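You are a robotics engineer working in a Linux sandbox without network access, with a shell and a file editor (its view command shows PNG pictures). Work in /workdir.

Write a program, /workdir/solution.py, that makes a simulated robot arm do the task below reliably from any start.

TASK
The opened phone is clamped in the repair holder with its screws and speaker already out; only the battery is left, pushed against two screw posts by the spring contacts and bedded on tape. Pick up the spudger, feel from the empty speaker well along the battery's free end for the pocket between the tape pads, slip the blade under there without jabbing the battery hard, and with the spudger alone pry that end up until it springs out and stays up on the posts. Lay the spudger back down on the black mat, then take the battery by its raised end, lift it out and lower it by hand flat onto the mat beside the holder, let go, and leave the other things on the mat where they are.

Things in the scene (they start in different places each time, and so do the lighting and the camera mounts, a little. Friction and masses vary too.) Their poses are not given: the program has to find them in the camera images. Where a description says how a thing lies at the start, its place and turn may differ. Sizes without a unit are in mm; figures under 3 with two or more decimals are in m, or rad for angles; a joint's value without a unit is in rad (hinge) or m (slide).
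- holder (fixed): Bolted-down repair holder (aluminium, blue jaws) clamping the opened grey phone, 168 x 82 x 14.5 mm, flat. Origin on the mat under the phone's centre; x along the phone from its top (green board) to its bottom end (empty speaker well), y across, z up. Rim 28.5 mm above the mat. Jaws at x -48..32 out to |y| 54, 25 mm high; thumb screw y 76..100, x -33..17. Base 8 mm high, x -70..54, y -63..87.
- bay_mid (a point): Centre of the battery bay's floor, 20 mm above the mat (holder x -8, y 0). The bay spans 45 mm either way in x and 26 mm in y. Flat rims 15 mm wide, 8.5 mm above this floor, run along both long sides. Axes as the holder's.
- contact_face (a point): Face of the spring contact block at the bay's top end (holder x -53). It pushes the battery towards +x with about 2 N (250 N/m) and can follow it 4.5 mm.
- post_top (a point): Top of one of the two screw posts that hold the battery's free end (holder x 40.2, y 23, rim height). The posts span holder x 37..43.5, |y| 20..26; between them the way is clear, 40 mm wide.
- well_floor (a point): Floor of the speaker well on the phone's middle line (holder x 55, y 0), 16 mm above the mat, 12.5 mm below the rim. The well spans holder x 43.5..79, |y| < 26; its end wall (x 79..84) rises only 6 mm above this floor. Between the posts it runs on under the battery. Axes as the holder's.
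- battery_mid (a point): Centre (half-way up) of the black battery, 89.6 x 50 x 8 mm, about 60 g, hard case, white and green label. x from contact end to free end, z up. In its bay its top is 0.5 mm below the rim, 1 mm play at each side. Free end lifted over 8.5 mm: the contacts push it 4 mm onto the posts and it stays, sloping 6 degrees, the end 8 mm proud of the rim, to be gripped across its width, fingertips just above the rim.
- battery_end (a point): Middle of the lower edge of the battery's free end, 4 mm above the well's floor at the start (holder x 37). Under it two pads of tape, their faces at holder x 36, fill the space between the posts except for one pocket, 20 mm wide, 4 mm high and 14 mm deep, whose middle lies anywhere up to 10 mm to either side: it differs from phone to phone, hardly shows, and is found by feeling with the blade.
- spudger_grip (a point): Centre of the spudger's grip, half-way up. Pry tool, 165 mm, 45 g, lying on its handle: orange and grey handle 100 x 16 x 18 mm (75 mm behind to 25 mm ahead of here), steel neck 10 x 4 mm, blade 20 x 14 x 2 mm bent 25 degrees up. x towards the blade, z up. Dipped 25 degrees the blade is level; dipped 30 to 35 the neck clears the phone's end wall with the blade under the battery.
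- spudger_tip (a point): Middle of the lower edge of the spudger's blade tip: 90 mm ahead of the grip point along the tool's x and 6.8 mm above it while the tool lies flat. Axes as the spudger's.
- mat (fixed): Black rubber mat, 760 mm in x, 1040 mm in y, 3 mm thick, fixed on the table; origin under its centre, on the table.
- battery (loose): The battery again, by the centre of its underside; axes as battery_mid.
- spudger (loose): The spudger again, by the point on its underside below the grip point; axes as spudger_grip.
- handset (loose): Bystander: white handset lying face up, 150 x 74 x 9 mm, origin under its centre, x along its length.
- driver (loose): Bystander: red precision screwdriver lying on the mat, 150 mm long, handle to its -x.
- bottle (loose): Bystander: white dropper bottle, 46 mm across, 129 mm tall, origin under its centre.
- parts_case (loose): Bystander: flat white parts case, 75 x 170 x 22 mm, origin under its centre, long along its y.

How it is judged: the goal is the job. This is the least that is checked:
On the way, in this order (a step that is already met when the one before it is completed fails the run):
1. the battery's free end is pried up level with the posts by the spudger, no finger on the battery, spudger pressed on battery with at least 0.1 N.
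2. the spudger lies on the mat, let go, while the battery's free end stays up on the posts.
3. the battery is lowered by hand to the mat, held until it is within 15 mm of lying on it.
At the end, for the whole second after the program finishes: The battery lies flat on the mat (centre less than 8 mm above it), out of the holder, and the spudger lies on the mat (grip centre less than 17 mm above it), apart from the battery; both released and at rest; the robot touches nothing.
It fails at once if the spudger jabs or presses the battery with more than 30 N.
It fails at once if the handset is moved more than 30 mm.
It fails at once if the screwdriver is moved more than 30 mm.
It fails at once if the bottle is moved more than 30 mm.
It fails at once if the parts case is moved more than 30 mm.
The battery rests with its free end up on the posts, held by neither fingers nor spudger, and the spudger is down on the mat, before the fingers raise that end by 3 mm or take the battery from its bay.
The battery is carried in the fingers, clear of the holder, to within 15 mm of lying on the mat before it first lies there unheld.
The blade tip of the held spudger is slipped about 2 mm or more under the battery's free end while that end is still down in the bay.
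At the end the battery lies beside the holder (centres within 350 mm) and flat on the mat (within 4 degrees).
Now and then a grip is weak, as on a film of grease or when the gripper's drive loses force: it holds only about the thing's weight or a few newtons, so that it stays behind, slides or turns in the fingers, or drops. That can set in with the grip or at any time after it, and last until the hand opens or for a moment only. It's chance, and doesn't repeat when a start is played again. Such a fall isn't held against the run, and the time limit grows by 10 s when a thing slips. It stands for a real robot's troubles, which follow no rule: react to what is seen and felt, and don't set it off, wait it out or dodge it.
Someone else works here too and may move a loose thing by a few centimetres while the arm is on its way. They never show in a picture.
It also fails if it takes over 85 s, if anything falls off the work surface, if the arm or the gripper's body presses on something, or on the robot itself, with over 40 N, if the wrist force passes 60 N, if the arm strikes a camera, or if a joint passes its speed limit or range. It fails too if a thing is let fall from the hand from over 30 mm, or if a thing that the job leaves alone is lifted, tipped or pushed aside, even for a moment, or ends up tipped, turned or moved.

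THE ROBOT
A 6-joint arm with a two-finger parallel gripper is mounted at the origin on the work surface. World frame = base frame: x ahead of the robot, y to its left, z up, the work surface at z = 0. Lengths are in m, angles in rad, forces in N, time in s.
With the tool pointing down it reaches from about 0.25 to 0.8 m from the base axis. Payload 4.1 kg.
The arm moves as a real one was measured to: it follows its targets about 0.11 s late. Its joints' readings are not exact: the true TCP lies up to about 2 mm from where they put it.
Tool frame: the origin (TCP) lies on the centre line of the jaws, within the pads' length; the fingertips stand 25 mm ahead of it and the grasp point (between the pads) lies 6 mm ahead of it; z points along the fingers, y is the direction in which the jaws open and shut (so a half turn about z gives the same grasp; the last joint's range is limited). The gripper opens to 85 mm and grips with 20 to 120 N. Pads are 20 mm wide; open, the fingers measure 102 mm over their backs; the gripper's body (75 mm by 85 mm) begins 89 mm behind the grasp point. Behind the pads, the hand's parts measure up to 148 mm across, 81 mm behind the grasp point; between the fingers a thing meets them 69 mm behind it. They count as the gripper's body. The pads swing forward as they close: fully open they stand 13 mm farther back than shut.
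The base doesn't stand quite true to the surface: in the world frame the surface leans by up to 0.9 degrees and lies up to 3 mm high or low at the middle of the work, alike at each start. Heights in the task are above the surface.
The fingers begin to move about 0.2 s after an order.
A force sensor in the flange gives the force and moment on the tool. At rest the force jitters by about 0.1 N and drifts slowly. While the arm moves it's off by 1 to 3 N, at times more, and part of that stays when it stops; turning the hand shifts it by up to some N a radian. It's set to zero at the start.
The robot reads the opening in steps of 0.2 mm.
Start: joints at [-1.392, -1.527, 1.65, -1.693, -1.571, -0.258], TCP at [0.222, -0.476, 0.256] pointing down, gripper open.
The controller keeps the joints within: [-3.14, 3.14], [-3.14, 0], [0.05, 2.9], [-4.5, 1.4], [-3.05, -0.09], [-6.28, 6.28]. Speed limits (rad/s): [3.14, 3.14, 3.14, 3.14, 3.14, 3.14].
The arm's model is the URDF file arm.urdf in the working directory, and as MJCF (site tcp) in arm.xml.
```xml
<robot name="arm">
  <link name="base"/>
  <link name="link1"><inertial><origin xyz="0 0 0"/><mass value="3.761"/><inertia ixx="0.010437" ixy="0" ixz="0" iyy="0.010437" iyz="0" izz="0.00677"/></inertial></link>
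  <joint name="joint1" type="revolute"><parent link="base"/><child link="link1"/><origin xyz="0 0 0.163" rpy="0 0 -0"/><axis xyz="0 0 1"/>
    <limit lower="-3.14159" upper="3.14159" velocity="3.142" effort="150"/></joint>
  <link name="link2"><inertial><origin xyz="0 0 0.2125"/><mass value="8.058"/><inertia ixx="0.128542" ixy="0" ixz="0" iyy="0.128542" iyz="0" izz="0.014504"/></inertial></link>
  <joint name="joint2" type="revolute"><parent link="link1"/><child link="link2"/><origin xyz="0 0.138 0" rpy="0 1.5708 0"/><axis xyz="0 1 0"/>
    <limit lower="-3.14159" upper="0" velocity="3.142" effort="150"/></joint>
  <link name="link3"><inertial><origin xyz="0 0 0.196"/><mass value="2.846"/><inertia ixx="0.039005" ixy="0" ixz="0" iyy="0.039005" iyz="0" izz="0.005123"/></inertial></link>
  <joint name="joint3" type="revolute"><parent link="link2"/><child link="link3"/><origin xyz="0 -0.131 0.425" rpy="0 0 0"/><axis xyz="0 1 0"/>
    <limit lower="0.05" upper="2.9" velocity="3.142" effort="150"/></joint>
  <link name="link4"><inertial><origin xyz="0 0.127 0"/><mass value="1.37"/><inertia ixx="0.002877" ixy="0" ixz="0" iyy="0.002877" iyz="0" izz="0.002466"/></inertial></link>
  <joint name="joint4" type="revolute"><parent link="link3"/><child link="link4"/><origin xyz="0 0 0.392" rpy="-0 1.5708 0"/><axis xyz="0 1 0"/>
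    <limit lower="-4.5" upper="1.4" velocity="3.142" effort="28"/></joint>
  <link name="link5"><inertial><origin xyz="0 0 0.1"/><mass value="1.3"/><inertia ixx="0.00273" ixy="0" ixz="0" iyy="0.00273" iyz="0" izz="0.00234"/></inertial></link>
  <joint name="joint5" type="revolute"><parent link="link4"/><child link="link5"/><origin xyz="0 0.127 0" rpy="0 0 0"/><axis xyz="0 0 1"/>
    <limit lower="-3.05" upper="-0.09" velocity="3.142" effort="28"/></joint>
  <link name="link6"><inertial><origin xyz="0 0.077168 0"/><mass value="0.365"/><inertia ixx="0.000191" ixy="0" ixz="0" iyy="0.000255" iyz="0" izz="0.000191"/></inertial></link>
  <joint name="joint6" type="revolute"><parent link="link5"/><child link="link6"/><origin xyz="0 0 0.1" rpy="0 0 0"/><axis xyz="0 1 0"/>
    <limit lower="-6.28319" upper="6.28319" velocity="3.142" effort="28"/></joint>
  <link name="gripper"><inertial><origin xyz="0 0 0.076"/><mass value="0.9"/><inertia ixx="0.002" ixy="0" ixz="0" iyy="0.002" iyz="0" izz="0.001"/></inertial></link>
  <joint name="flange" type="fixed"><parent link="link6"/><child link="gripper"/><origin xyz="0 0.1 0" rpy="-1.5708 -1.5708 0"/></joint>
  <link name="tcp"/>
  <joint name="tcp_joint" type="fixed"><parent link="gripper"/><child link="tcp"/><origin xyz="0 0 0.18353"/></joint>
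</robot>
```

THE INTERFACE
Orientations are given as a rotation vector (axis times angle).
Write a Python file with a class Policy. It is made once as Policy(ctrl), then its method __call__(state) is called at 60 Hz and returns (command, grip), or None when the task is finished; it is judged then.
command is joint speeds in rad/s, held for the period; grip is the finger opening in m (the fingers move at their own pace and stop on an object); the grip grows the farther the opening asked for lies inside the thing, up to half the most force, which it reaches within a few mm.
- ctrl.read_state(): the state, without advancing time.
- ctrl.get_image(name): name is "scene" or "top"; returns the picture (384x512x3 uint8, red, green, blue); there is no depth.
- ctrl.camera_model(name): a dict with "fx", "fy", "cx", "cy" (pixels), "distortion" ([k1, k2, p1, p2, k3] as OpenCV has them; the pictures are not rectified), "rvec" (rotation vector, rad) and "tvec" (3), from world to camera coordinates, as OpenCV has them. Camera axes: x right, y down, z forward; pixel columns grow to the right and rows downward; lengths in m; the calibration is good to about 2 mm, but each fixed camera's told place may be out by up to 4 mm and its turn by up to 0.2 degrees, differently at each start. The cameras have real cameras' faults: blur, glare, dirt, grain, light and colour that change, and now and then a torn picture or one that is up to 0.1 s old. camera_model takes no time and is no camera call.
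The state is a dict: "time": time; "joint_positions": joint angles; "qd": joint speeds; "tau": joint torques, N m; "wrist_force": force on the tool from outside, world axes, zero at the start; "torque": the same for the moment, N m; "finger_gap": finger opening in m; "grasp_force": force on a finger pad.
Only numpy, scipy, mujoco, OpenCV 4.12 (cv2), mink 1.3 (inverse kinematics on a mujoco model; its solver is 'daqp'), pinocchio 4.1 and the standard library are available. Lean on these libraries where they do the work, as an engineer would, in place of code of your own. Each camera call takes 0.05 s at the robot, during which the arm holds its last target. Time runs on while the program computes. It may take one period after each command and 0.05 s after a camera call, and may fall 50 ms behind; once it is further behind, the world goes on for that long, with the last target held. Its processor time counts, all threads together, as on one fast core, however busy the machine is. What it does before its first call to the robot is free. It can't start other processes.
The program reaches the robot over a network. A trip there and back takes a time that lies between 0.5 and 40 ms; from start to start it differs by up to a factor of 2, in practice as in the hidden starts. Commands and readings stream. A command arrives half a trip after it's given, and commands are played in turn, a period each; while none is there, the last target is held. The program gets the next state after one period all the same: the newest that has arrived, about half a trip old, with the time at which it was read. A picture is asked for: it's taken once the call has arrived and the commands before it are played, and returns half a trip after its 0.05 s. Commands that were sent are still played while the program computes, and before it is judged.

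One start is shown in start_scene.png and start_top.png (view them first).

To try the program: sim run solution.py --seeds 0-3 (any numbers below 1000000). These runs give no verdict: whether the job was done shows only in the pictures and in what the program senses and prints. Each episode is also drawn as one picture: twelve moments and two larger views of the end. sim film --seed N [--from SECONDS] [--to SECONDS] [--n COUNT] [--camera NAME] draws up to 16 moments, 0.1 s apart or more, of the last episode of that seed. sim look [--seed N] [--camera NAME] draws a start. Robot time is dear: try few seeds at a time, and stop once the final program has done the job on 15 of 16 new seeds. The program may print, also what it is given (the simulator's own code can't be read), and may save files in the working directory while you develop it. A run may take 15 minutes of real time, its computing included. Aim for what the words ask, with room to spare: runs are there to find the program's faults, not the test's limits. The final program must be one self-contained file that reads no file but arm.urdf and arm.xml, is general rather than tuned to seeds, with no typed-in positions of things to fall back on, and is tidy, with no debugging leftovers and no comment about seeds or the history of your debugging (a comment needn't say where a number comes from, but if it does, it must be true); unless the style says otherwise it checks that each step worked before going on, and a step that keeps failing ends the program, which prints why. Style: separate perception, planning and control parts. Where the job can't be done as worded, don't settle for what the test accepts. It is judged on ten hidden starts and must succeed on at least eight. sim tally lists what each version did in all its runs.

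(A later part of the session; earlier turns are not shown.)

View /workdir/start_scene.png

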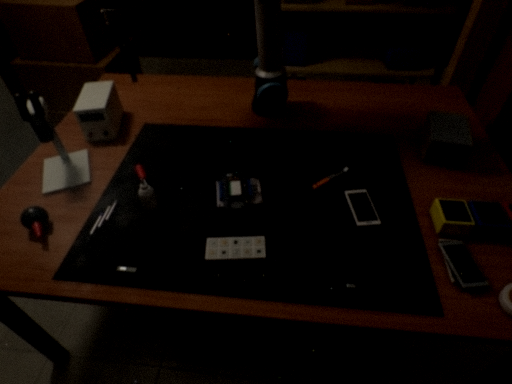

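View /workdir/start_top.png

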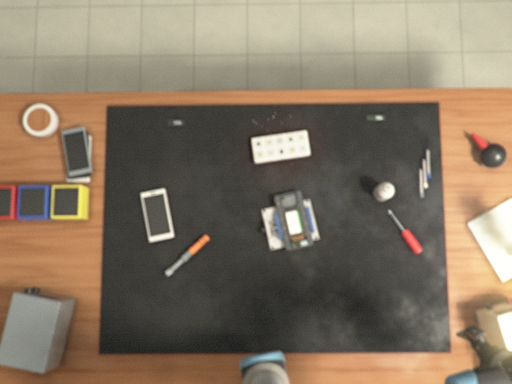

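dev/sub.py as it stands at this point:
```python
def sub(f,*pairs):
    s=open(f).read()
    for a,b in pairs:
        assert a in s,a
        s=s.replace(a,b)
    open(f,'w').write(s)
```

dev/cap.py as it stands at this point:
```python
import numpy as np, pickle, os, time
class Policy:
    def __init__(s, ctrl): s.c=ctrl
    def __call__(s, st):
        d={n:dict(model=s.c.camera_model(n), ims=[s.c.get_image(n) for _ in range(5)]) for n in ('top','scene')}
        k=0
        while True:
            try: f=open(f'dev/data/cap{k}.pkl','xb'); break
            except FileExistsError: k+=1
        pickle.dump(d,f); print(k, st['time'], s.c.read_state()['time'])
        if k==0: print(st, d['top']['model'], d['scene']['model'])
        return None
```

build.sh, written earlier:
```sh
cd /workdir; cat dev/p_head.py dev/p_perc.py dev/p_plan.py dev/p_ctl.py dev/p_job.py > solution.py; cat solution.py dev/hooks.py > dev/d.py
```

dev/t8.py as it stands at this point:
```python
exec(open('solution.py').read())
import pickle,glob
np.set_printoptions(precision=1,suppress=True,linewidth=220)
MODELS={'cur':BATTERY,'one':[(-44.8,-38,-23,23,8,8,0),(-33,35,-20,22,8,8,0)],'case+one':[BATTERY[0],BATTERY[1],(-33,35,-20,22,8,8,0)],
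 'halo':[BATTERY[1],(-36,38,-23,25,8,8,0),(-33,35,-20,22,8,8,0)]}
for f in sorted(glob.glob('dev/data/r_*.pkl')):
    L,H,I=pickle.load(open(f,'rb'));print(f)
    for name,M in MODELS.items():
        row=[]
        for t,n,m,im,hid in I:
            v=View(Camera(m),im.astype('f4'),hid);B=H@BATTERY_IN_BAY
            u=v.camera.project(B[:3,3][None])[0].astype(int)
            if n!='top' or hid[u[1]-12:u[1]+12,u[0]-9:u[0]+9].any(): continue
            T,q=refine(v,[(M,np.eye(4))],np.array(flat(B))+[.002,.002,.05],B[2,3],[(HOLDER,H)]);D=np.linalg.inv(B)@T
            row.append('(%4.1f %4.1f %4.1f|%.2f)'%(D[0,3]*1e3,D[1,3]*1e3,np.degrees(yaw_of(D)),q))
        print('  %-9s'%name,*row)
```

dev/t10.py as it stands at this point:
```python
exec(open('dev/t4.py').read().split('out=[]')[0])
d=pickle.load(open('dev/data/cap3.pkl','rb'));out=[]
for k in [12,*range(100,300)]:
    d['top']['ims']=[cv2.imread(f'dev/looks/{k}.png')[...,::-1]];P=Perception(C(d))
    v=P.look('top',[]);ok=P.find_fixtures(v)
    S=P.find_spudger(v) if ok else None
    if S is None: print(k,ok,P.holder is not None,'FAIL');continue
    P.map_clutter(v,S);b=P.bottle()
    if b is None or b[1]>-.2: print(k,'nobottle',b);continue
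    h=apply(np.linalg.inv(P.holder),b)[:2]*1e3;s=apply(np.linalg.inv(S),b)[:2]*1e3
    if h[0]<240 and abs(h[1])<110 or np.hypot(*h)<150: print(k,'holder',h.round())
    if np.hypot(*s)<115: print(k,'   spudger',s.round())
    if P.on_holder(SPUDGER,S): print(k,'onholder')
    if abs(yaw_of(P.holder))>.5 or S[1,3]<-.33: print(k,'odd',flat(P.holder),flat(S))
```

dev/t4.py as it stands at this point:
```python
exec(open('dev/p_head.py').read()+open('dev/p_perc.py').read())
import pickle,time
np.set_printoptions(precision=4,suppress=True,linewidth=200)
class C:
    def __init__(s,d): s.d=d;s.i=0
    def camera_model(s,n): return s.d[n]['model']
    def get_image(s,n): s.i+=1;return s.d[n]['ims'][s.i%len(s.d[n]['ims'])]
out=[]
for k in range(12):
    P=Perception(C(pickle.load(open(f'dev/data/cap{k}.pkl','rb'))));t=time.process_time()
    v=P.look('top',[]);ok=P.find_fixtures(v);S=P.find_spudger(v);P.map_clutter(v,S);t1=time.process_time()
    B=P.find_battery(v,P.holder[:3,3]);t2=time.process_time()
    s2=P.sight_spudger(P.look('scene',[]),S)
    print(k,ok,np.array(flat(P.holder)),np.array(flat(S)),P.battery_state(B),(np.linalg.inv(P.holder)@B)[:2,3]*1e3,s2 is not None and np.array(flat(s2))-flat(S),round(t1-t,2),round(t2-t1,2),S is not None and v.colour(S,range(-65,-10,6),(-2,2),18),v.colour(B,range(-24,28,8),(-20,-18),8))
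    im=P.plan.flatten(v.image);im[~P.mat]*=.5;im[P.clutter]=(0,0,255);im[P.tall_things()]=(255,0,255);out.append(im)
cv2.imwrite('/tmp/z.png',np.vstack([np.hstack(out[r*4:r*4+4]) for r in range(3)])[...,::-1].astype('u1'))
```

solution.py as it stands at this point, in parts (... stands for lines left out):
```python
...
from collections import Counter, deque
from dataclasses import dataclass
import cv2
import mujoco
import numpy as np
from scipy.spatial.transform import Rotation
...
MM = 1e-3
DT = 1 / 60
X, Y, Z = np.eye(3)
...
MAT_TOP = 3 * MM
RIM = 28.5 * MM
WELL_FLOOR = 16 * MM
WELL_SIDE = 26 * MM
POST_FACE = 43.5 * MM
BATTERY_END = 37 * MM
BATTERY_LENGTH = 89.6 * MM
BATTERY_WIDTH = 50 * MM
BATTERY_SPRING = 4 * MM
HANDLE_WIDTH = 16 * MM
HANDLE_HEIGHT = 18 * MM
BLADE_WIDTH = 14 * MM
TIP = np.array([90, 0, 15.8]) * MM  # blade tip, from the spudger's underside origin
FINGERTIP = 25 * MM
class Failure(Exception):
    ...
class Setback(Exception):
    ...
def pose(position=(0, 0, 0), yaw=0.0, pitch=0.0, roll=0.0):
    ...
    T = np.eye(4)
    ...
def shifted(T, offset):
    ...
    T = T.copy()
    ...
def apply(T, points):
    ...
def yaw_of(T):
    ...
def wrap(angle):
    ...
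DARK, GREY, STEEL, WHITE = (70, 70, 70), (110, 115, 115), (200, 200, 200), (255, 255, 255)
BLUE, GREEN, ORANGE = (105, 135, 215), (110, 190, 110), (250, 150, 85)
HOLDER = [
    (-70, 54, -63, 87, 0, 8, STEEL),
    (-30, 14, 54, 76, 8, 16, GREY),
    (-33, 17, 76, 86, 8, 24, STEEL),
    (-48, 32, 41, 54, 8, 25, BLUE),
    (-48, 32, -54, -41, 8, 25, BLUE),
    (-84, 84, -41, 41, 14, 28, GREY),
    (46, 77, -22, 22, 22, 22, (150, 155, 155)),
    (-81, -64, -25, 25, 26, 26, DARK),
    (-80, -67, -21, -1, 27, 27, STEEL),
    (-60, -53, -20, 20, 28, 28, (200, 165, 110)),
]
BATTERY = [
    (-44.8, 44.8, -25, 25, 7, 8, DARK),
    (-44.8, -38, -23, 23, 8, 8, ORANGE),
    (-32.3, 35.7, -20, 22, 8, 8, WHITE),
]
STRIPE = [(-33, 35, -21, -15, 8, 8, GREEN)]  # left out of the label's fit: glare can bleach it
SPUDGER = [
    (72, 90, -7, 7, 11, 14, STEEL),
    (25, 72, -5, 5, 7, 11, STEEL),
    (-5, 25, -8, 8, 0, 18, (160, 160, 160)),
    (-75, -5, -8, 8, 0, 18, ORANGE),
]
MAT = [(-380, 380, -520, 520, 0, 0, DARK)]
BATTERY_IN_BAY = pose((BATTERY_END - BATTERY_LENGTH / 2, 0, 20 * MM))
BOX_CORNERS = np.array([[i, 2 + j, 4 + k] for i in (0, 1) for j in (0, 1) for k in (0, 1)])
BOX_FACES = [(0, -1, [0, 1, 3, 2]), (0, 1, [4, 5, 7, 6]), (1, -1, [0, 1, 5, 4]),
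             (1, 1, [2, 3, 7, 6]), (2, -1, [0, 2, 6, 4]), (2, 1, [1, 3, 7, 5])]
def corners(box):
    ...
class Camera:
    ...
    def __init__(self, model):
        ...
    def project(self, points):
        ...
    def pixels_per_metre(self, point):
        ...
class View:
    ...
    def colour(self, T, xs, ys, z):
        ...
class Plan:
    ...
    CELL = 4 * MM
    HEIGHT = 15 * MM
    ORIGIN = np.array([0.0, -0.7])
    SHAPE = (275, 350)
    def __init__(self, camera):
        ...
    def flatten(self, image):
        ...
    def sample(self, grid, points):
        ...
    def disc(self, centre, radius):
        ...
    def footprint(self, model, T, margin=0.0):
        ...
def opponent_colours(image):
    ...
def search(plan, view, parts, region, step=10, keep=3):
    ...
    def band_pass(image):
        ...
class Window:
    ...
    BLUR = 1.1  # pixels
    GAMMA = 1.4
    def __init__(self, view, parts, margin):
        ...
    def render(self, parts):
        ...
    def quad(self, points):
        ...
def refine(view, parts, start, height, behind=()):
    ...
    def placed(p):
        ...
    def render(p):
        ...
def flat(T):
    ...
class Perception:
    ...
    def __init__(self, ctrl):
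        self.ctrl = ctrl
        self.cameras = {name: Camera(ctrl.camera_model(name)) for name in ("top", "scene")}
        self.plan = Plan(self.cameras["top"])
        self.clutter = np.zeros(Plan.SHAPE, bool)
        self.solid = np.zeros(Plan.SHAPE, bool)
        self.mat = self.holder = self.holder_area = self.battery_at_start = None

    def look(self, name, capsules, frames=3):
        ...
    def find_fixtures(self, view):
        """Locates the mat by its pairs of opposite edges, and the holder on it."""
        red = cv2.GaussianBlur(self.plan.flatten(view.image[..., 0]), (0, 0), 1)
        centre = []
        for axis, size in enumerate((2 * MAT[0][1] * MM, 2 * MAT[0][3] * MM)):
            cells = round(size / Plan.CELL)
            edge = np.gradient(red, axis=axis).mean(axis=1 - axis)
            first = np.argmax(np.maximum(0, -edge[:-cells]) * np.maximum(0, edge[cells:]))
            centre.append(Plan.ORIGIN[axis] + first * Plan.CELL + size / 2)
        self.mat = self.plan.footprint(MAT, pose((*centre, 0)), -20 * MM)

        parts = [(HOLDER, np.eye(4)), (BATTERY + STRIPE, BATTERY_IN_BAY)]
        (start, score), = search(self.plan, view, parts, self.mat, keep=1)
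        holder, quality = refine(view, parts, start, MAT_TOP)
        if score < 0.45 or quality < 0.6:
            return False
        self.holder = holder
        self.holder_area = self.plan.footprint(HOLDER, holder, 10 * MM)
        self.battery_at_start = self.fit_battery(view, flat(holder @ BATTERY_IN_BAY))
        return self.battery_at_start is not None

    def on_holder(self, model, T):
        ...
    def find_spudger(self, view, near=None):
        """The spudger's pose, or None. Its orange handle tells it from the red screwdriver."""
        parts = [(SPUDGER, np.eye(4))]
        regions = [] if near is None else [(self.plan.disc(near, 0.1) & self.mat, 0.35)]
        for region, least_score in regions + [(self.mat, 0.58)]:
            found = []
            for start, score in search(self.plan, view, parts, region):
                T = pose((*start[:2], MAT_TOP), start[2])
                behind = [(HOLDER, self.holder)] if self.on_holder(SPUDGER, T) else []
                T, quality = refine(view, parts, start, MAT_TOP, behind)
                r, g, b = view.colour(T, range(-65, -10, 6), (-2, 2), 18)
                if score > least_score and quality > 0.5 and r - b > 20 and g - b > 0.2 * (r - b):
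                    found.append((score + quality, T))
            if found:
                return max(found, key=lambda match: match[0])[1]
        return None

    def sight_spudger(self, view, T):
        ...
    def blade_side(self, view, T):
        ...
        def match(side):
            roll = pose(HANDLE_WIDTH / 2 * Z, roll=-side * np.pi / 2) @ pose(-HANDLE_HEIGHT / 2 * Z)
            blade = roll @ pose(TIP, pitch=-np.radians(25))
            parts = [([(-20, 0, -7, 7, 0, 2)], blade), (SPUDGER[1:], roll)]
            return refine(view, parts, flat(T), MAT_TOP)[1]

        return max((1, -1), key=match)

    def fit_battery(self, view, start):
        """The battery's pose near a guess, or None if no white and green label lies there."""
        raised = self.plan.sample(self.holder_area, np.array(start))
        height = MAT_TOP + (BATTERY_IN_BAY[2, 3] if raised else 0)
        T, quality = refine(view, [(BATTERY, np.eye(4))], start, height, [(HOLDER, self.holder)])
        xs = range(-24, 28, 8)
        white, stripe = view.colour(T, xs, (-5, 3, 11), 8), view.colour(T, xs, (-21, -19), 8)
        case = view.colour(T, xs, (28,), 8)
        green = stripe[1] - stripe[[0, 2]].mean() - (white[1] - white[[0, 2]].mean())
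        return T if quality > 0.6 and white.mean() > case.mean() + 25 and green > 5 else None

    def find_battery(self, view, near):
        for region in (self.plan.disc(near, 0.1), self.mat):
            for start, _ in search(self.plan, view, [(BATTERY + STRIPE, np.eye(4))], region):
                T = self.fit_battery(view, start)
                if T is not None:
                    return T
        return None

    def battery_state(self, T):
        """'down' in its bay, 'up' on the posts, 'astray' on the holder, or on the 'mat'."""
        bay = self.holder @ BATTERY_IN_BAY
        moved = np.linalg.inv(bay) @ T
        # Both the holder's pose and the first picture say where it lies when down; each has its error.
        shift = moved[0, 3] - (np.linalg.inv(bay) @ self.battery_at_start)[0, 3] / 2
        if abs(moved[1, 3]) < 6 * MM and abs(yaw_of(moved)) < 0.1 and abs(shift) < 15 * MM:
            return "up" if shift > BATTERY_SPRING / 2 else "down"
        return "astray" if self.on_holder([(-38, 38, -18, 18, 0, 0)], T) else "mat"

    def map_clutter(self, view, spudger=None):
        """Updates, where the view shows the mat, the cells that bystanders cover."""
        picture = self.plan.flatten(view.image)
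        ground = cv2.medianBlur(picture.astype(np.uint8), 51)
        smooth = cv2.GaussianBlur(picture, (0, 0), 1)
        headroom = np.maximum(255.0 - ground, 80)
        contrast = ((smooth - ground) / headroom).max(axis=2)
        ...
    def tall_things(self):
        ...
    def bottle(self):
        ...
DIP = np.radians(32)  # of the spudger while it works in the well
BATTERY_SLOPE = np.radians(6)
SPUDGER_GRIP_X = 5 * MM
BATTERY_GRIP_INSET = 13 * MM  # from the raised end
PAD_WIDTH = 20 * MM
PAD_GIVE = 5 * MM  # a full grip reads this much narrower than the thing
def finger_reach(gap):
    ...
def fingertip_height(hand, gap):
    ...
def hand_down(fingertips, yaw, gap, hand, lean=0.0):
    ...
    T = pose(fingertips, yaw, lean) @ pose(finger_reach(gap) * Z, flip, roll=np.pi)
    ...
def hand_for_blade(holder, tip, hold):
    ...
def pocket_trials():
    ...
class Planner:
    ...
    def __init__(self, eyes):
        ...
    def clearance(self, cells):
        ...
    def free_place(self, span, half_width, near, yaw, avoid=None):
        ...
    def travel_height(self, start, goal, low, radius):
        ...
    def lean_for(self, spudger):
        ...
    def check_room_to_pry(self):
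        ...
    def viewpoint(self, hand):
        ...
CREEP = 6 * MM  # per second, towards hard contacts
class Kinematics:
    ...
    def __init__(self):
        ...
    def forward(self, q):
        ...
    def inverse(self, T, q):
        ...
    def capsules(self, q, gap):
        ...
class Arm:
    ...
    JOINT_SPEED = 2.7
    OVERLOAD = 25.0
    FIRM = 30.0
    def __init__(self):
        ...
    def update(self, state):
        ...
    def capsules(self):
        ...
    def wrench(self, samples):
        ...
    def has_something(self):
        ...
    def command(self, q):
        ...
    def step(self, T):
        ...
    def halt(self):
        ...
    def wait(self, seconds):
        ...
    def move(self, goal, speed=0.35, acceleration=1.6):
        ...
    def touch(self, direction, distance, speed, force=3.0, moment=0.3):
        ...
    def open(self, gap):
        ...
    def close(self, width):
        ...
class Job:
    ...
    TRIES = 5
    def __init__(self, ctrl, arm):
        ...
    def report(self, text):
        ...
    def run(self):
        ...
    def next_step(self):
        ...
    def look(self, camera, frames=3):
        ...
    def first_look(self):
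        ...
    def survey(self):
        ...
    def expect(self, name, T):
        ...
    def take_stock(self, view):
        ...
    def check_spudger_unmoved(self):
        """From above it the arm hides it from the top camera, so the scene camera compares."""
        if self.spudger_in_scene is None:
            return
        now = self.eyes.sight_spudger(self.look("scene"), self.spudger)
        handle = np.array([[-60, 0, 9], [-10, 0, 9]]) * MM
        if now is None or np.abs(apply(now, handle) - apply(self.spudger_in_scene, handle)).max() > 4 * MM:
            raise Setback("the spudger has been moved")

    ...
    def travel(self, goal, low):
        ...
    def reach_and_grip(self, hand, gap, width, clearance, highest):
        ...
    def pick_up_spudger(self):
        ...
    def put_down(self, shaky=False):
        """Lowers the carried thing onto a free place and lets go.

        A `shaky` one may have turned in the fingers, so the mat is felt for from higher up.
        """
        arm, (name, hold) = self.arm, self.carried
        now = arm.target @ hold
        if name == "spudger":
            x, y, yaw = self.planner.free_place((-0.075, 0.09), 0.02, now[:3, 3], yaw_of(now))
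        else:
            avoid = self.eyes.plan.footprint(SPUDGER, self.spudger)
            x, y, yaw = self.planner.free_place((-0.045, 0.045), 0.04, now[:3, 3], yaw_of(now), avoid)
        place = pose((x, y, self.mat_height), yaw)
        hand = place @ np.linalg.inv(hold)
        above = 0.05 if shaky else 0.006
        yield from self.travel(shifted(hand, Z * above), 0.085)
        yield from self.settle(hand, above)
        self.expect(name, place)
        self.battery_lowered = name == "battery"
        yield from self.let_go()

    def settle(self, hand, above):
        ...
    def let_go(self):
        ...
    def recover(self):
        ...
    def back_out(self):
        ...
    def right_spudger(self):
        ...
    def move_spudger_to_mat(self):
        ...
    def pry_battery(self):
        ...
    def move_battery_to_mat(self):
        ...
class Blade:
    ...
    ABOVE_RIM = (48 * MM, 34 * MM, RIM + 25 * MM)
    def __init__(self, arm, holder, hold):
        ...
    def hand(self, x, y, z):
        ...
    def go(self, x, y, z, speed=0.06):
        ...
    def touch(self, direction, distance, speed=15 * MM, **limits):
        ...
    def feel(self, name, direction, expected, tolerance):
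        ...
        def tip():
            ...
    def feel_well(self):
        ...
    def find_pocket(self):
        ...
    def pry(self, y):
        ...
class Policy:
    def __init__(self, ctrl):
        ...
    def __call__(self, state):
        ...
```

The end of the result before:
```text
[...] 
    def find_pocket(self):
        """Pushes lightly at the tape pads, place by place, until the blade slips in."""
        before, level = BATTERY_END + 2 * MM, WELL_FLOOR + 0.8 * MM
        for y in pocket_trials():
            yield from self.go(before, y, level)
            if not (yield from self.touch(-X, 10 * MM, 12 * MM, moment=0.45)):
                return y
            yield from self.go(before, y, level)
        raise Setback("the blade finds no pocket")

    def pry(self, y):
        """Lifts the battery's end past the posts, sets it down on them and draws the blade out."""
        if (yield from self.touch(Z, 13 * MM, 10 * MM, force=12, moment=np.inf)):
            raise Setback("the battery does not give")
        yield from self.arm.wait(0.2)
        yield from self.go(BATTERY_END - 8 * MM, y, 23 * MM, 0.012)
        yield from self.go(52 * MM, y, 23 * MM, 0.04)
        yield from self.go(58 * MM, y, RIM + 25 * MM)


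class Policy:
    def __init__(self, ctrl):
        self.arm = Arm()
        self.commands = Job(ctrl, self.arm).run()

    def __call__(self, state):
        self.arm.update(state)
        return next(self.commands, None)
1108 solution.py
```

```bash
cd /workdir/dev; python - <<'E'
from sub import sub
s=open('p_perc.py').read()
a=s.index('    def find_battery');b=s.index('    def battery_state')
s=s[:a]+'''    def find_battery(self, view, near):
        """The best-fitting battery pose, or None; the empty bay is a poor likeness of the label."""
        best, best_quality = None, 0.72
        for region in (self.plan.disc(near, 0.1), self.mat):
            for start, _ in search(self.plan, view, [(BATTERY + STRIPE, np.eye(4))], region):
                T, quality = self.fit_battery(view, start)
                if quality > best_quality:
                    best, best_quality = T, quality
            if best_quality > 0.8:
                break
        return best

'''+s[b:]
open('p_perc.py','w').write(s)
sub('p_perc.py',
('''"""The battery's pose near a guess, or None if no white and green label lies there."""''','''"""The battery's pose near a guess and the fit's quality, 0 without a white and green label."""'''),
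("return T if quality > 0.6 and white.mean() > case.mean() + 25 and green > 5 else None","return T, quality if white.mean() > case.mean() + 25 and green > 5 else 0.0"),
("""        self.battery_at_start = self.fit_battery(view, flat(holder @ BATTERY_IN_BAY))
        return self.battery_at_start is not None""","""        self.battery_at_start, quality = self.fit_battery(view, flat(holder @ BATTERY_IN_BAY))
        return quality > 0.6"""))
sub('p_job.py',('self.battery_lowered = name ==','self.battery_lowered |= name =='),
("From above it the arm hides it from the top camera, so the scene camera compares.","Compares with the last survey in the scene camera, as the hand now blocks the top one."))
E
cd ..; sh dev/build.sh; python - <<'E'
exec(open('solution.py').read())
import pickle,glob
class C:
    def camera_model(s,n): return M[n]
    def get_image(s,n): return IM
for f in sorted(glob.glob('dev/data/r_*.pkl')):
    L,H,I=pickle.load(open(f,'rb'));M={n:m for t,n,m,_,_ in I};P=Perception(C())
    V=[(t,n,View(Camera(m),im.astype('f4'),hid)) for t,n,m,im,hid in I];P.find_fixtures(V[0][2]);o=[]
    for (t,n,v),(t2,n2,v2) in zip(V,V[1:]):
        if n=='top' and n2=='scene':
            B=P.find_battery(v,H[:3,3]);o.append(B is not None and '%s %.2f'%(P.battery_state(B),P.fit_battery(v,flat(B))[1]))
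    print(f,o)
q=[]
for k in range(100,300):
    IM=cv2.imread(f'dev/looks/{k}.png')[...,::-1];P=Perception(C());v=P.look('top',[],1);P.find_fixtures(v);q.append((round(float(P.fit_battery(v,flat(P.battery_at_start))[1]),2),k))
print(sorted(q)[:10])
E
wc -l dev/p_*.py; awk 'length>110' solution.py
```

```bash
cd /workdir; sim run solution.py --seeds 1000-1007
```

```text
dev/data/r_43_-23.pkl ['down 0.91', 'down 0.92', 'up 0.91', 'mat 0.97']
dev/data/r_46_5.pkl ['down 0.93', 'down 0.93', 'down 0.92', 'up 0.80', 'mat 0.95', 'mat 0.95']
dev/data/r_48_-7.pkl ['down 0.95', 'down 0.94', 'up 0.95', 'mat 0.97']
dev/data/r_48_3.pkl ['down 0.93', 'down 0.91', 'down 0.93', 'up 0.92', 'mat 0.97']
dev/data/r_49_20.pkl ['down 0.95', 'down 0.91', 'up 0.95', 'mat 0.97']
dev/data/r_50_-22.pkl ['down 0.94', 'down 0.94', 'down 0.94', 'up 0.94', 'mat 0.96']
dev/data/r_52_23.pkl ['down 0.93', 'up 0.93', 'astray 0.80']
dev/data/r_54_-19.pkl ['down 0.96', 'up 0.95', 'up 0.95', 'mat 0.96']
dev/data/r_54_-9.pkl ['down 0.96', 'down 0.96', 'up 0.96', 'mat 0.98']
dev/data/r_56_-11.pkl ['down 0.89', 'down 0.95', 'up 0.94', 'mat 0.97']
dev/data/r_56_-27.pkl ['down 0.90', 'down 0.89']
dev/data/r_58_16.pkl ['down 0.94', 'down 0.94', 'up 0.93', 'astray 0.84', 'mat 0.98', 'astray 0.83', 'mat 0.98']
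dev/data/r_60_-19.pkl ['down 0.85', 'down 0.83', 'up 0.82', 'up 0.84', 'up 0.84', 'mat 0.96']
dev/data/r_61_23.pkl ['down 0.94', 'down 0.93', 'up 0.93', 'mat 0.95']
dev/data/r_64_13.pkl ['down 0.94', 'up 0.94', 'mat 0.95']
[(0.75, 239), (0.76, 297), (0.79, 243), (0.79, 250), (0.8, 233), (0.82, 247), (0.88, 116), (0.88, 214), (0.88, 293), (0.88, 295)]
  178 dev/p_ctl.py
   73 dev/p_head.py
  368 dev/p_job.py
  392 dev/p_perc.py
  101 dev/p_plan.py
 1112 total
        seconds = max(0.2, length / speed, np.sqrt(5.8 * length / acceleration), spin / 1.3, 0.7 * spin ** 0.5)
```

```text
seed 1000: ran (48.72 s, 1.95 s of it while the program computed)
  peaks (forces smoothed over 0.04 s; joint_speed as a share of its limit): {'wrist_N': 10.04, 'joint_speed': 0.83}; upsets: ['spudger was moved 30 mm at 2.3 s']
  printed:
      0.1 s  battery: down
      3.2 s  pry_battery: the spudger has been moved
      4.6 s  battery: down
     25.8 s  blade in the pocket at y = -4.5 mm
     35.6 s  battery: up
     46.8 s  battery: mat
     46.8 s  done: battery and spudger lie on the mat
seed 1001: ran (50.48 s, 2.72 s of it while the program computed)
  peaks (forces smoothed over 0.04 s; joint_speed as a share of its limit): {'wrist_N': 12.24, 'joint_speed': 0.79}; upsets: ['spudger was moved 31 mm at 4.0 s']
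  printed:
      1.3 s  battery: down
      4.6 s  pry_battery: the spudger has been moved
      6.1 s  battery: down
     14.1 s  the grip is not firm; opened to grip again
     29.0 s  blade in the pocket at y = 0.0 mm
     37.6 s  battery: up
     48.5 s  battery: mat
     48.5 s  done: battery and spudger lie on the mat
seed 1002: ran (42.58 s, 1.53 s of it while the program computed)
  peaks (forces smoothed over 0.04 s; joint_speed as a share of its limit): {'wrist_N': 12.85, 'joint_speed': 0.79}
  printed:
      0.1 s  battery: down
     21.4 s  blade in the pocket at y = 4.5 mm
     29.9 s  battery: up
     40.6 s  battery: mat
     40.6 s  done: battery and spudger lie on the mat
seed 1003: ran (46.28 s, 1.99 s of it while the program computed)
  peaks (forces smoothed over 0.04 s; joint_speed as a share of its limit): {'wrist_N': 11.78, 'joint_speed': 0.8}; upsets: ['spudger was moved 34 mm at 2.0 s']
  printed:
      0.1 s  battery: down
      2.8 s  pry_battery: the spudger has been moved
      4.2 s  battery: down
     24.1 s  blade in the pocket at y = 0.0 mm
     33.0 s  battery: up
     44.3 s  battery: mat
     44.3 s  done: battery and spudger lie on the mat
seed 1004: ran (47.08 s, 1.92 s of it while the program computed)
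  peaks (forces smoothed over 0.04 s; joint_speed as a share of its limit): {'wrist_N': 11.96, 'joint_speed': 0.77}; upsets: ['spudger was moved 32 mm at 1.9 s']
  printed:
      0.0 s  battery: down
      2.7 s  pry_battery: the spudger has been moved
      4.0 s  battery: down
     25.1 s  blade in the pocket at y = -4.5 mm
     33.7 s  battery: up
     45.1 s  battery: mat
     45.1 s  done: battery and spudger lie on the mat
seed 1005: ran (40.12 s, 1.43 s of it while the program computed)
  peaks (forces smoothed over 0.04 s; joint_speed as a share of its limit): {'wrist_N': 11.3, 'joint_speed': 0.8}
  printed:
      0.0 s  battery: down
     18.8 s  blade in the pocket at y = 9.0 mm
     27.4 s  battery: up
     38.2 s  battery: mat
     38.2 s  done: battery and spudger lie on the mat
seed 1006: ran (45.67 s, 1.82 s of it while the program computed)
  peaks (forces smoothed over 0.04 s; joint_speed as a share of its limit): {'wrist_N': 13.34, 'joint_speed': 0.76}; upsets: ['spudger was moved 27 mm at 2.5 s']
  printed:
      0.0 s  battery: down
      3.3 s  pry_battery: the spudger has been moved
      4.6 s  battery: down
     24.6 s  blade in the pocket at y = -4.5 mm
     33.1 s  battery: up
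     43.7 s  battery: mat
     43.7 s  done: battery and spudger lie on the mat
seed 1007: ran (47.54 s, 1.84 s of it while the program computed)
  peaks (forces smoothed over 0.04 s; joint_speed as a share of its limit): {'wrist_N': 11.83, 'joint_speed': 0.77}; upsets: ['spudger was moved 19 mm at 2.7 s']
  printed:
      0.1 s  battery: down
      3.7 s  pry_battery: the spudger has been moved
      5.2 s  battery: down
     26.4 s  blade in the pocket at y = -4.5 mm
     34.7 s  battery: up
     45.6 s  battery: mat
     45.6 s  done: battery and spudger lie on the mat
seed 1000 drawn, picture: /workdir/pics/film_45_1000.png
seed 1001 drawn, picture: /workdir/pics/film_45_1001.png
seed 1002 drawn, picture: /workdir/pics/film_45_1002.png
seed 1003 drawn, picture: /workdir/pics/film_45_1003.png
seed 1004 drawn, picture: /workdir/pics/film_45_1004.png
seed 1005 drawn, picture: /workdir/pics/film_45_1005.png
seed 1006 drawn, picture: /workdir/pics/film_45_1006.png
seed 1007 drawn, picture: /workdir/pics/film_45_1007.png
8 run
```

```bash
cd /workdir/dev; python - <<'E'
from sub import sub
sub('p_perc.py',("None, 0.72","None, 0.6"),("best_quality > 0.8:","best_quality > 0.92:"),("the empty bay is a poor likeness of the label.","the empty bay resembles the label but fits worse."))
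sub('p_ctl.py',("""        seconds = max(0.2, length / speed, np.sqrt(5.8 * length / acceleration), spin / 1.3, 0.7 * spin ** 0.5)
""","""        seconds = max(0.2, length / speed, np.sqrt(5.8 * length / acceleration),
                      spin / 1.3, 0.7 * np.sqrt(spin))
"""))
E
cd ..; sh dev/build.sh; sim run dev/cap.py --seeds 1001 | tail -2; cat > dev/t11.py <<'E'
exec(open('dev/t4.py').read().split('out=[]')[0])
d=pickle.load(open('dev/data/cap17.pkl','rb'));cv2.imwrite('/tmp/z.png',np.hstack(d['top']['ims'][:3])[...,::-1])
for n in (5,3,1,1,1):
    P=Perception(C(d));P.ctrl.i=np.random.randint(5);v=P.look('top',[],n);ok=P.find_fixtures(v);B=P.battery_at_start;xs=range(-24,28,8)
    print(ok,search(P.plan,v,[(HOLDER,np.eye(4)),(BATTERY+STRIPE,BATTERY_IN_BAY)],P.mat)[0][1],P.fit_battery(v,flat(B))[1],v.colour(B,xs,(-5,3,11),8),v.colour(B,xs,(-21,-19),8),v.colour(B,xs,(28,),8),[round(s,2) for _,s in search(P.plan,v,[(SPUDGER,np.eye(4))],P.mat)],P.find_spudger(v) is not None)
E
python dev/t11.py
```

View /tmp/z.png

```text
    17 0.0 0.5083
1 run
True 0.7291944622993469 0.830040218429928 [255. 255. 255.] [224.8828 235.7246 204.957 ] [204.7852 183.5586 179.6172] [0.71, 0.49, 0.45] True
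True 0.7303148508071899 0.8298045801515735 [255. 255. 255.] [224.8828 235.7246 204.7812] [203.9531 183.3418 179.3242] [0.71, 0.49, 0.45] True
True 0.7350972890853882 0.8339396896632567 [255. 255. 255.] [223.3799 234.2017 203.3555] [201.6484 181.1953 177.9336] [0.72, 0.51, 0.46] True
True 0.7302563786506653 0.8296291022964926 [255. 255. 255.] [224.7832 235.2676 204.6729] [203.9531 183.2656 179.3242] [0.71, 0.49, 0.45] True
True 0.7073917984962463 0.8105955656197408 [255. 255. 255.] [230.0723 239.2275 210.5449] [209.6914 189.9688 187.4375] [0.68, 0.46, 0.43] False
```

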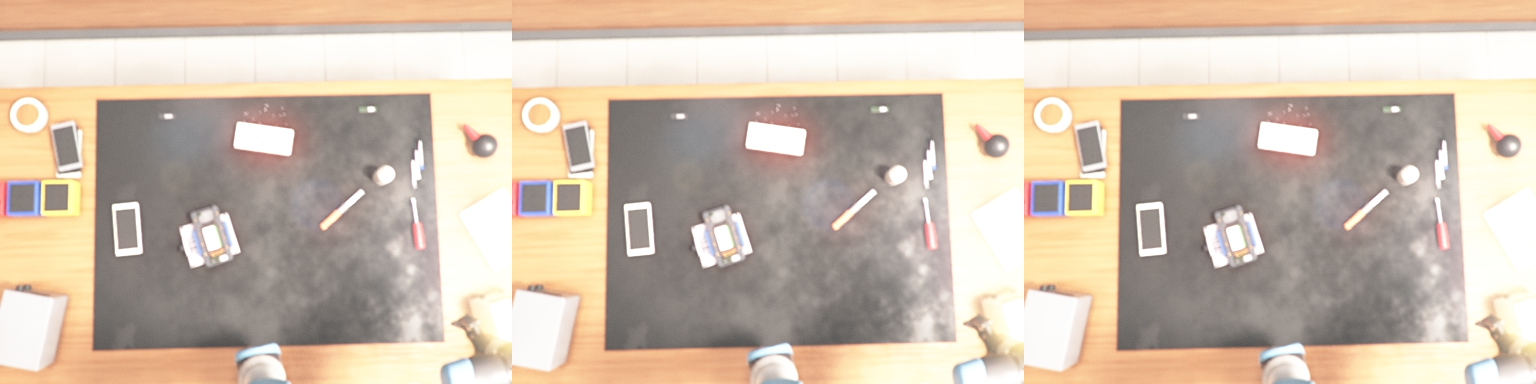

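```bash
cd /workdir/dev; python - <<'E'
from sub import sub
sub('p_perc.py',("""                r, g, b = view.colour(T, range(-65, -10, 6), (-2, 2), 18)
                if score > least_score and quality > 0.5 and r - b > 20 and g - b > 0.2 * (r - b):
""","""                # Glare can bleach the handle's middle, so its edges count too.
                tints = [view.colour(T, range(-65, -10, 6), (-y, y), 18) for y in (2, 9)]
                orange = any(r - b > 20 and g - b > 0.2 * (r - b) for r, g, b in tints)
                if score > least_score and quality > 0.5 and orange:
"""))
E
cd ..; sh dev/build.sh; export OPENBLAS_NUM_THREADS=1; python dev/t11.py | awk '{print $1,$NF}'; python dev/t10.py | grep -E 'FAIL|odd|onholder'; python - <<'E'
exec(open('solution.py').read())
import pickle,glob
class C:
    def camera_model(s,n): return M[n]
for f in sorted(glob.glob('dev/data/r_*.pkl')):
    L,H,I=pickle.load(open(f,'rb'));M={n:m for t,n,m,_,_ in I};P=Perception(C())
    V=[(t,n,View(Camera(m),im.astype('f4'),hid)) for t,n,m,im,hid in I];P.find_fixtures(V[0][2]);o=[]
    for (t,n,v),(t2,n2,v2) in zip(V,V[1:]):
        if n=='top' and n2=='scene':
            B=P.find_battery(v,H[:3,3]);o.append((B is not None and P.battery_state(B),P.find_spudger(v) is not None))
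    print(f,o)
E
```

```text
True True
True True
True True
True True
True True
dev/data/r_43_-23.pkl [('down', True), ('down', True), ('up', True), ('mat', True)]
dev/data/r_46_5.pkl [('down', True), ('down', True), ('down', True), ('up', True), ('mat', True), ('mat', True)]
dev/data/r_48_-7.pkl [('down', True), ('down', True), ('up', True), ('mat', True)]
dev/data/r_48_3.pkl [('down', True), ('down', False), ('down', True), ('up', True), ('mat', True)]
dev/data/r_49_20.pkl [('down', True), ('down', True), ('up', True), ('mat', True)]
dev/data/r_50_-22.pkl [('down', True), ('down', True), ('down', True), ('up', True), ('mat', True)]
dev/data/r_52_23.pkl [('down', True), ('up', True), ('mat', True)]
dev/data/r_54_-19.pkl [('down', True), ('up', True), ('up', True), ('mat', True)]
dev/data/r_54_-9.pkl [('down', True), ('down', True), ('up', True), ('mat', True)]
dev/data/r_56_-11.pkl [('mat', True), ('down', True), ('up', True), ('mat', True)]
dev/data/r_56_-27.pkl [('down', True), ('down', True)]
dev/data/r_58_16.pkl [('down', True), ('down', True), ('up', True), ('mat', True), ('mat', True), ('mat', True), ('mat', True)]
dev/data/r_60_-19.pkl [('down', True), ('down', True), ('mat', True), ('up', True), ('up', True), ('mat', True)]
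dev/data/r_61_23.pkl [('down', True), ('down', True), ('up', True), ('mat', True)]
dev/data/r_64_13.pkl [('down', True), ('up', True), ('mat', True)]
```

```bash
cd /workdir; export OPENBLAS_NUM_THREADS=1; cat > dev/t12.py <<'E'
exec(open('solution.py').read())
import pickle,glob
np.set_printoptions(precision=2,suppress=True,linewidth=200)
class C:
    def camera_model(s,n): return M[n]
    def get_image(s,n): return IM
rows=[]
def cands(P,v,tag):
    for reg in (P.plan.disc(P.holder[:3,3],.1),P.mat):
        for st,sc in search(P.plan,v,[(BATTERY+STRIPE,np.eye(4))],reg):
            T,q=P.fit_battery(v,st)
            if q>.6:
                xs=range(-24,28,8);w=v.colour(T,xs,(-5,3,11),8);s=v.colour(T,xs,(-21,-19),8);o=v.colour(T,(-41,-40),(-12,0,12),8)
                rows.append((round(sc,2),round(float(q),2),tag,P.battery_state(T),np.array(flat(T)),'w %d side %d %d end %d green %d orange %d'%(w.mean(),w.mean()-v.colour(T,xs,(28,),8).mean(),w.mean()-v.colour(T,xs,(-28,),8).mean(),w.mean()-v.colour(T,(42,),(-12,0,12),8).mean(),s[1]-s[[0,2]].mean()-w[1]+w[[0,2]].mean(),o[0]-o[2]-w[0]+w[2])))
for f in sorted(glob.glob('dev/data/r_*.pkl')):
    L,H,I=pickle.load(open(f,'rb'));M={n:m for t,n,m,_,_ in I};P=Perception(C())
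    V=[(t,n,View(Camera(m),im.astype('f4'),hid)) for t,n,m,im,hid in I];P.find_fixtures(V[0][2])
    for (t,n,v),(t2,n2,v2) in zip(V,V[1:]):
        if n=='top' and n2=='scene': cands(P,v,f[11:-4]+' %d'%t)
for k in (239,297,243,250,233,247,116,123):
    IM=cv2.imread(f'dev/looks/{k}.png')[...,::-1];P=Perception(C());v=P.look('top',[],1);P.find_fixtures(v);cands(P,v,str(k))
seen=set()
for r in sorted(rows,key=lambda r:r[0]):
    if (r[2],r[3]) not in seen and r[0]<.72: print(*r)
    seen.add((r[2],r[3]))
print(len(seen))
E
python dev/t12.py
```

```text
0.38 0.82 52_23 0 astray [0.55 0.3  2.96] w 227 side 91 150 end 38 green 7 orange 9
0.38 0.78 64_13 38 astray [0.69 0.19 2.72] w 190 side 91 142 end 46 green 5 orange -1
0.39 0.82 52_23 27 astray [0.55 0.3  2.96] w 223 side 89 147 end 47 green 9 orange 7
0.39 0.81 52_23 38 astray [0.55 0.3  2.96] w 220 side 89 142 end 47 green 5 orange 8
0.39 0.81 64_13 0 astray [0.63 0.21 2.91] w 198 side 90 134 end 130 green 5 orange 9
0.39 0.74 239 down [ 0.57  0.07 -0.09] w 255 side 31 19 end 33 green 8 orange 41
0.4 0.84 58_16 53 astray [0.57 0.24 2.92] w 249 side 114 184 end 182 green 6 orange 7
0.4 0.82 297 astray [ 0.57 -0.17  2.98] w 226 side 93 -28 end 12 green 21 orange 9
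0.41 0.84 58_16 40 astray [0.57 0.24 2.92] w 249 side 112 186 end 181 green 7 orange 3
0.41 0.85 239 astray [0.59 0.03 3.04] w 237 side 72 -15 end 0 green 9 orange 18
0.42 0.7 243 astray [ 0.63 -0.11 -2.81] w 215 side 115 -38 end 16 green 34 orange 27
0.43 0.89 116 astray [ 0.44  0.28 -2.69] w 255 side 65 115 end 106 green 5 orange 1
0.56 0.86 46_5 16 mat [ 0.69 -0.35  2.33] w 255 side 64 78 end 91 green 5 orange -11
0.57 0.87 46_5 10 mat [ 0.69 -0.35  2.35] w 254 side 73 83 end 87 green 6 orange -12
0.57 0.88 46_5 51 mat [ 0.69 -0.35  2.32] w 254 side 71 89 end 84 green 6 orange -9
0.57 0.75 297 down [ 0.55 -0.13 -0.18] w 255 side 47 43 end 70 green 15 orange 73
0.57 0.76 243 mat [ 0.68 -0.4   2.28] w 254 side 87 84 end 128 green 6 orange 25
0.6 0.85 60_-19 26 mat [ 0.72 -0.33 -0.86] w 255 side 125 134 end 151 green 6 orange 17
0.61 0.91 116 mat [ 0.71 -0.39 -0.91] w 251 side 108 117 end 112 green 5 orange -12
0.63 0.79 243 down [ 0.59 -0.08  0.31] w 255 side 67 71 end 96 green 26 orange 90
0.63 0.8 233 down [ 0.48 -0.21 -0.06] w 255 side 71 95 end 100 green 27 orange 79
0.63 0.88 116 down [0.5  0.23 0.35] w 255 side 63 70 end 79 green 17 orange 37
0.65 0.78 250 down [ 0.44  0.26 -0.22] w 255 side 68 69 end 97 green 23 orange 75
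0.65 0.82 247 down [0.64 0.02 0.04] w 255 side 79 86 end 112 green 21 orange 103
0.65 0.9 123 down [ 0.57 -0.09 -0.28] w 206 side 78 106 end 106 green 8 orange 13
0.66 0.8 46_5 42 up [ 0.46  0.05 -0.35] w 255 side 64 49 end 68 green 21 orange 60
0.66 0.91 56_-11 0 mat [ 0.67 -0.36 -1.03] w 253 side 143 176 end 183 green 8 orange -3
0.66 0.91 56_-11 43 mat [ 0.66 -0.36 -1.05] w 254 side 137 170 end 181 green 9 orange 0
0.66 0.83 60_-19 4 down [ 0.6  -0.19  0.22] w 255 side 88 89 end 109 green 28 orange 85
0.68 0.85 60_-19 0 down [ 0.6  -0.19  0.22] w 255 side 87 90 end 113 green 29 orange 88
0.69 0.84 60_-19 47 up [ 0.6  -0.2   0.22] w 255 side 89 93 end 82 green 24 orange 89
0.7 0.84 60_-19 38 up [ 0.6  -0.19  0.21] w 255 side 96 99 end 80 green 22 orange 87
0.71 0.82 60_-19 26 up [ 0.6  -0.2   0.18] w 255 side 112 109 end 82 green 30 orange 87
90
```

```bash
cd /workdir/dev; python - <<'E'
from sub import sub
s=open('p_perc.py').read()
a=s.index('    def fit_battery');b=s.index('    def battery_state')
s=s[:a]+'''    def fit_battery(self, view, start):
        """The battery's pose near a guess, and the evidence for it.

        That is the fit's quality plus up to 0.8 for the green stripe and the orange end,
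        which other white things lack.
        """
        raised = self.plan.sample(self.holder_area, np.array(start))
        height = MAT_TOP + (BATTERY_IN_BAY[2, 3] if raised else 0)
        T, quality = refine(view, [(BATTERY, np.eye(4))], start, height, [(HOLDER, self.holder)])
        xs = range(-24, 28, 8)
        white = view.colour(T, xs, (-5, 3, 11), 8)
        green = (view.colour(T, xs, (-21, -19), 8) - white) @ (-0.5, 1, -0.5)
        orange = (view.colour(T, (-41, -40), (-12, 0, 12), 8) - white) @ (1, 0, -1)
        stands_out = white.mean() > view.colour(T, xs, (28,), 8).mean() + 20
        if quality < 0.6 or not stands_out:
            return T, 0.0
        return T, quality + min(0.8, (green + orange) / 100)

    def find_battery(self, view, near):
        """The battery's pose, or None."""
        best, best_evidence = None, 1.55
        for region in (self.plan.disc(near, 0.1), self.mat):
            for start, score in search(self.plan, view, [(BATTERY + STRIPE, np.eye(4))], region):
                T, evidence = self.fit_battery(view, start)
                if score + evidence > best_evidence and not self.plan.sample(self.bottle_area, T[:3, 3]):
                    best, best_evidence = T, score + evidence
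            if best_evidence > 1.9:
                break
        return best

'''+s[b:]
open('p_perc.py','w').write(s)
sub('p_perc.py',("""        self.battery_at_start, quality = self.fit_battery(view, flat(holder @ BATTERY_IN_BAY))
        return quality > 0.6""","""        self.battery_at_start, evidence = self.fit_battery(view, flat(holder @ BATTERY_IN_BAY))
        self.map_clutter(view)
        self.bottle_area = cv2.dilate(self.tall_things().astype(np.uint8), np.ones((9, 9))) > 0
        return evidence > 0.6"""),
("self.mat = self.holder = self.holder_area = self.battery_at_start = None","self.mat = self.holder_area = self.bottle_area = None\n        self.holder = self.battery_at_start = None"),
("opposite edges, and the holder on it.","opposite edges, then the holder and its battery."))
E
cd ..; sh dev/build.sh; export OPENBLAS_NUM_THREADS=1; python - <<'E'
exec(open('solution.py').read())
import pickle,glob
class C:
    def camera_model(s,n): return M[n]
    def get_image(s,n): return IM
for f in sorted(glob.glob('dev/data/r_*.pkl')):
    L,H,I=pickle.load(open(f,'rb'));M={n:m for t,n,m,_,_ in I};P=Perception(C())
    V=[(t,n,View(Camera(m),im.astype('f4'),hid)) for t,n,m,im,hid in I];P.find_fixtures(V[0][2]);o=[]
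    for (t,n,v),(t2,n2,v2) in zip(V,V[1:]):
        if n=='top' and n2=='scene':
            B=P.find_battery(v,H[:3,3]);o.append(B is not None and P.battery_state(B))
    print(f,o)
bad=[]
for k in range(100,300):
    IM=cv2.imread(f'dev/looks/{k}.png')[...,::-1];P=Perception(C());v=P.look('top',[],1);ok=P.find_fixtures(v);B=P.find_battery(v,P.holder[:3,3]);st=B is not None and P.battery_state(B)
    if not ok or st!='down': bad.append((k,ok,st))
print(bad)
E
```

```text
dev/data/r_43_-23.pkl ['down', 'down', 'up', 'mat']
dev/data/r_46_5.pkl ['down', 'down', 'down', 'up', 'mat', 'mat']
dev/data/r_48_-7.pkl ['down', 'down', 'up', 'mat']
dev/data/r_48_3.pkl ['down', 'down', 'down', 'up', 'mat']
dev/data/r_49_20.pkl ['down', 'down', 'up', 'mat']
dev/data/r_50_-22.pkl ['down', 'down', 'down', 'up', 'mat']
dev/data/r_52_23.pkl ['down', 'up', 'mat']
dev/data/r_54_-19.pkl ['down', 'up', 'up', 'mat']
dev/data/r_54_-9.pkl ['down', 'down', 'up', 'mat']
dev/data/r_56_-11.pkl ['down', 'down', 'up', 'mat']
dev/data/r_56_-27.pkl ['down', 'down']
dev/data/r_58_16.pkl ['down', 'down', 'up', 'mat', 'mat', 'mat', 'mat']
dev/data/r_60_-19.pkl ['down', 'down', 'up', 'up', 'up', 'mat']
dev/data/r_61_23.pkl ['down', 'down', 'up', 'mat']
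dev/data/r_64_13.pkl ['down', 'up', 'mat']
[]
```

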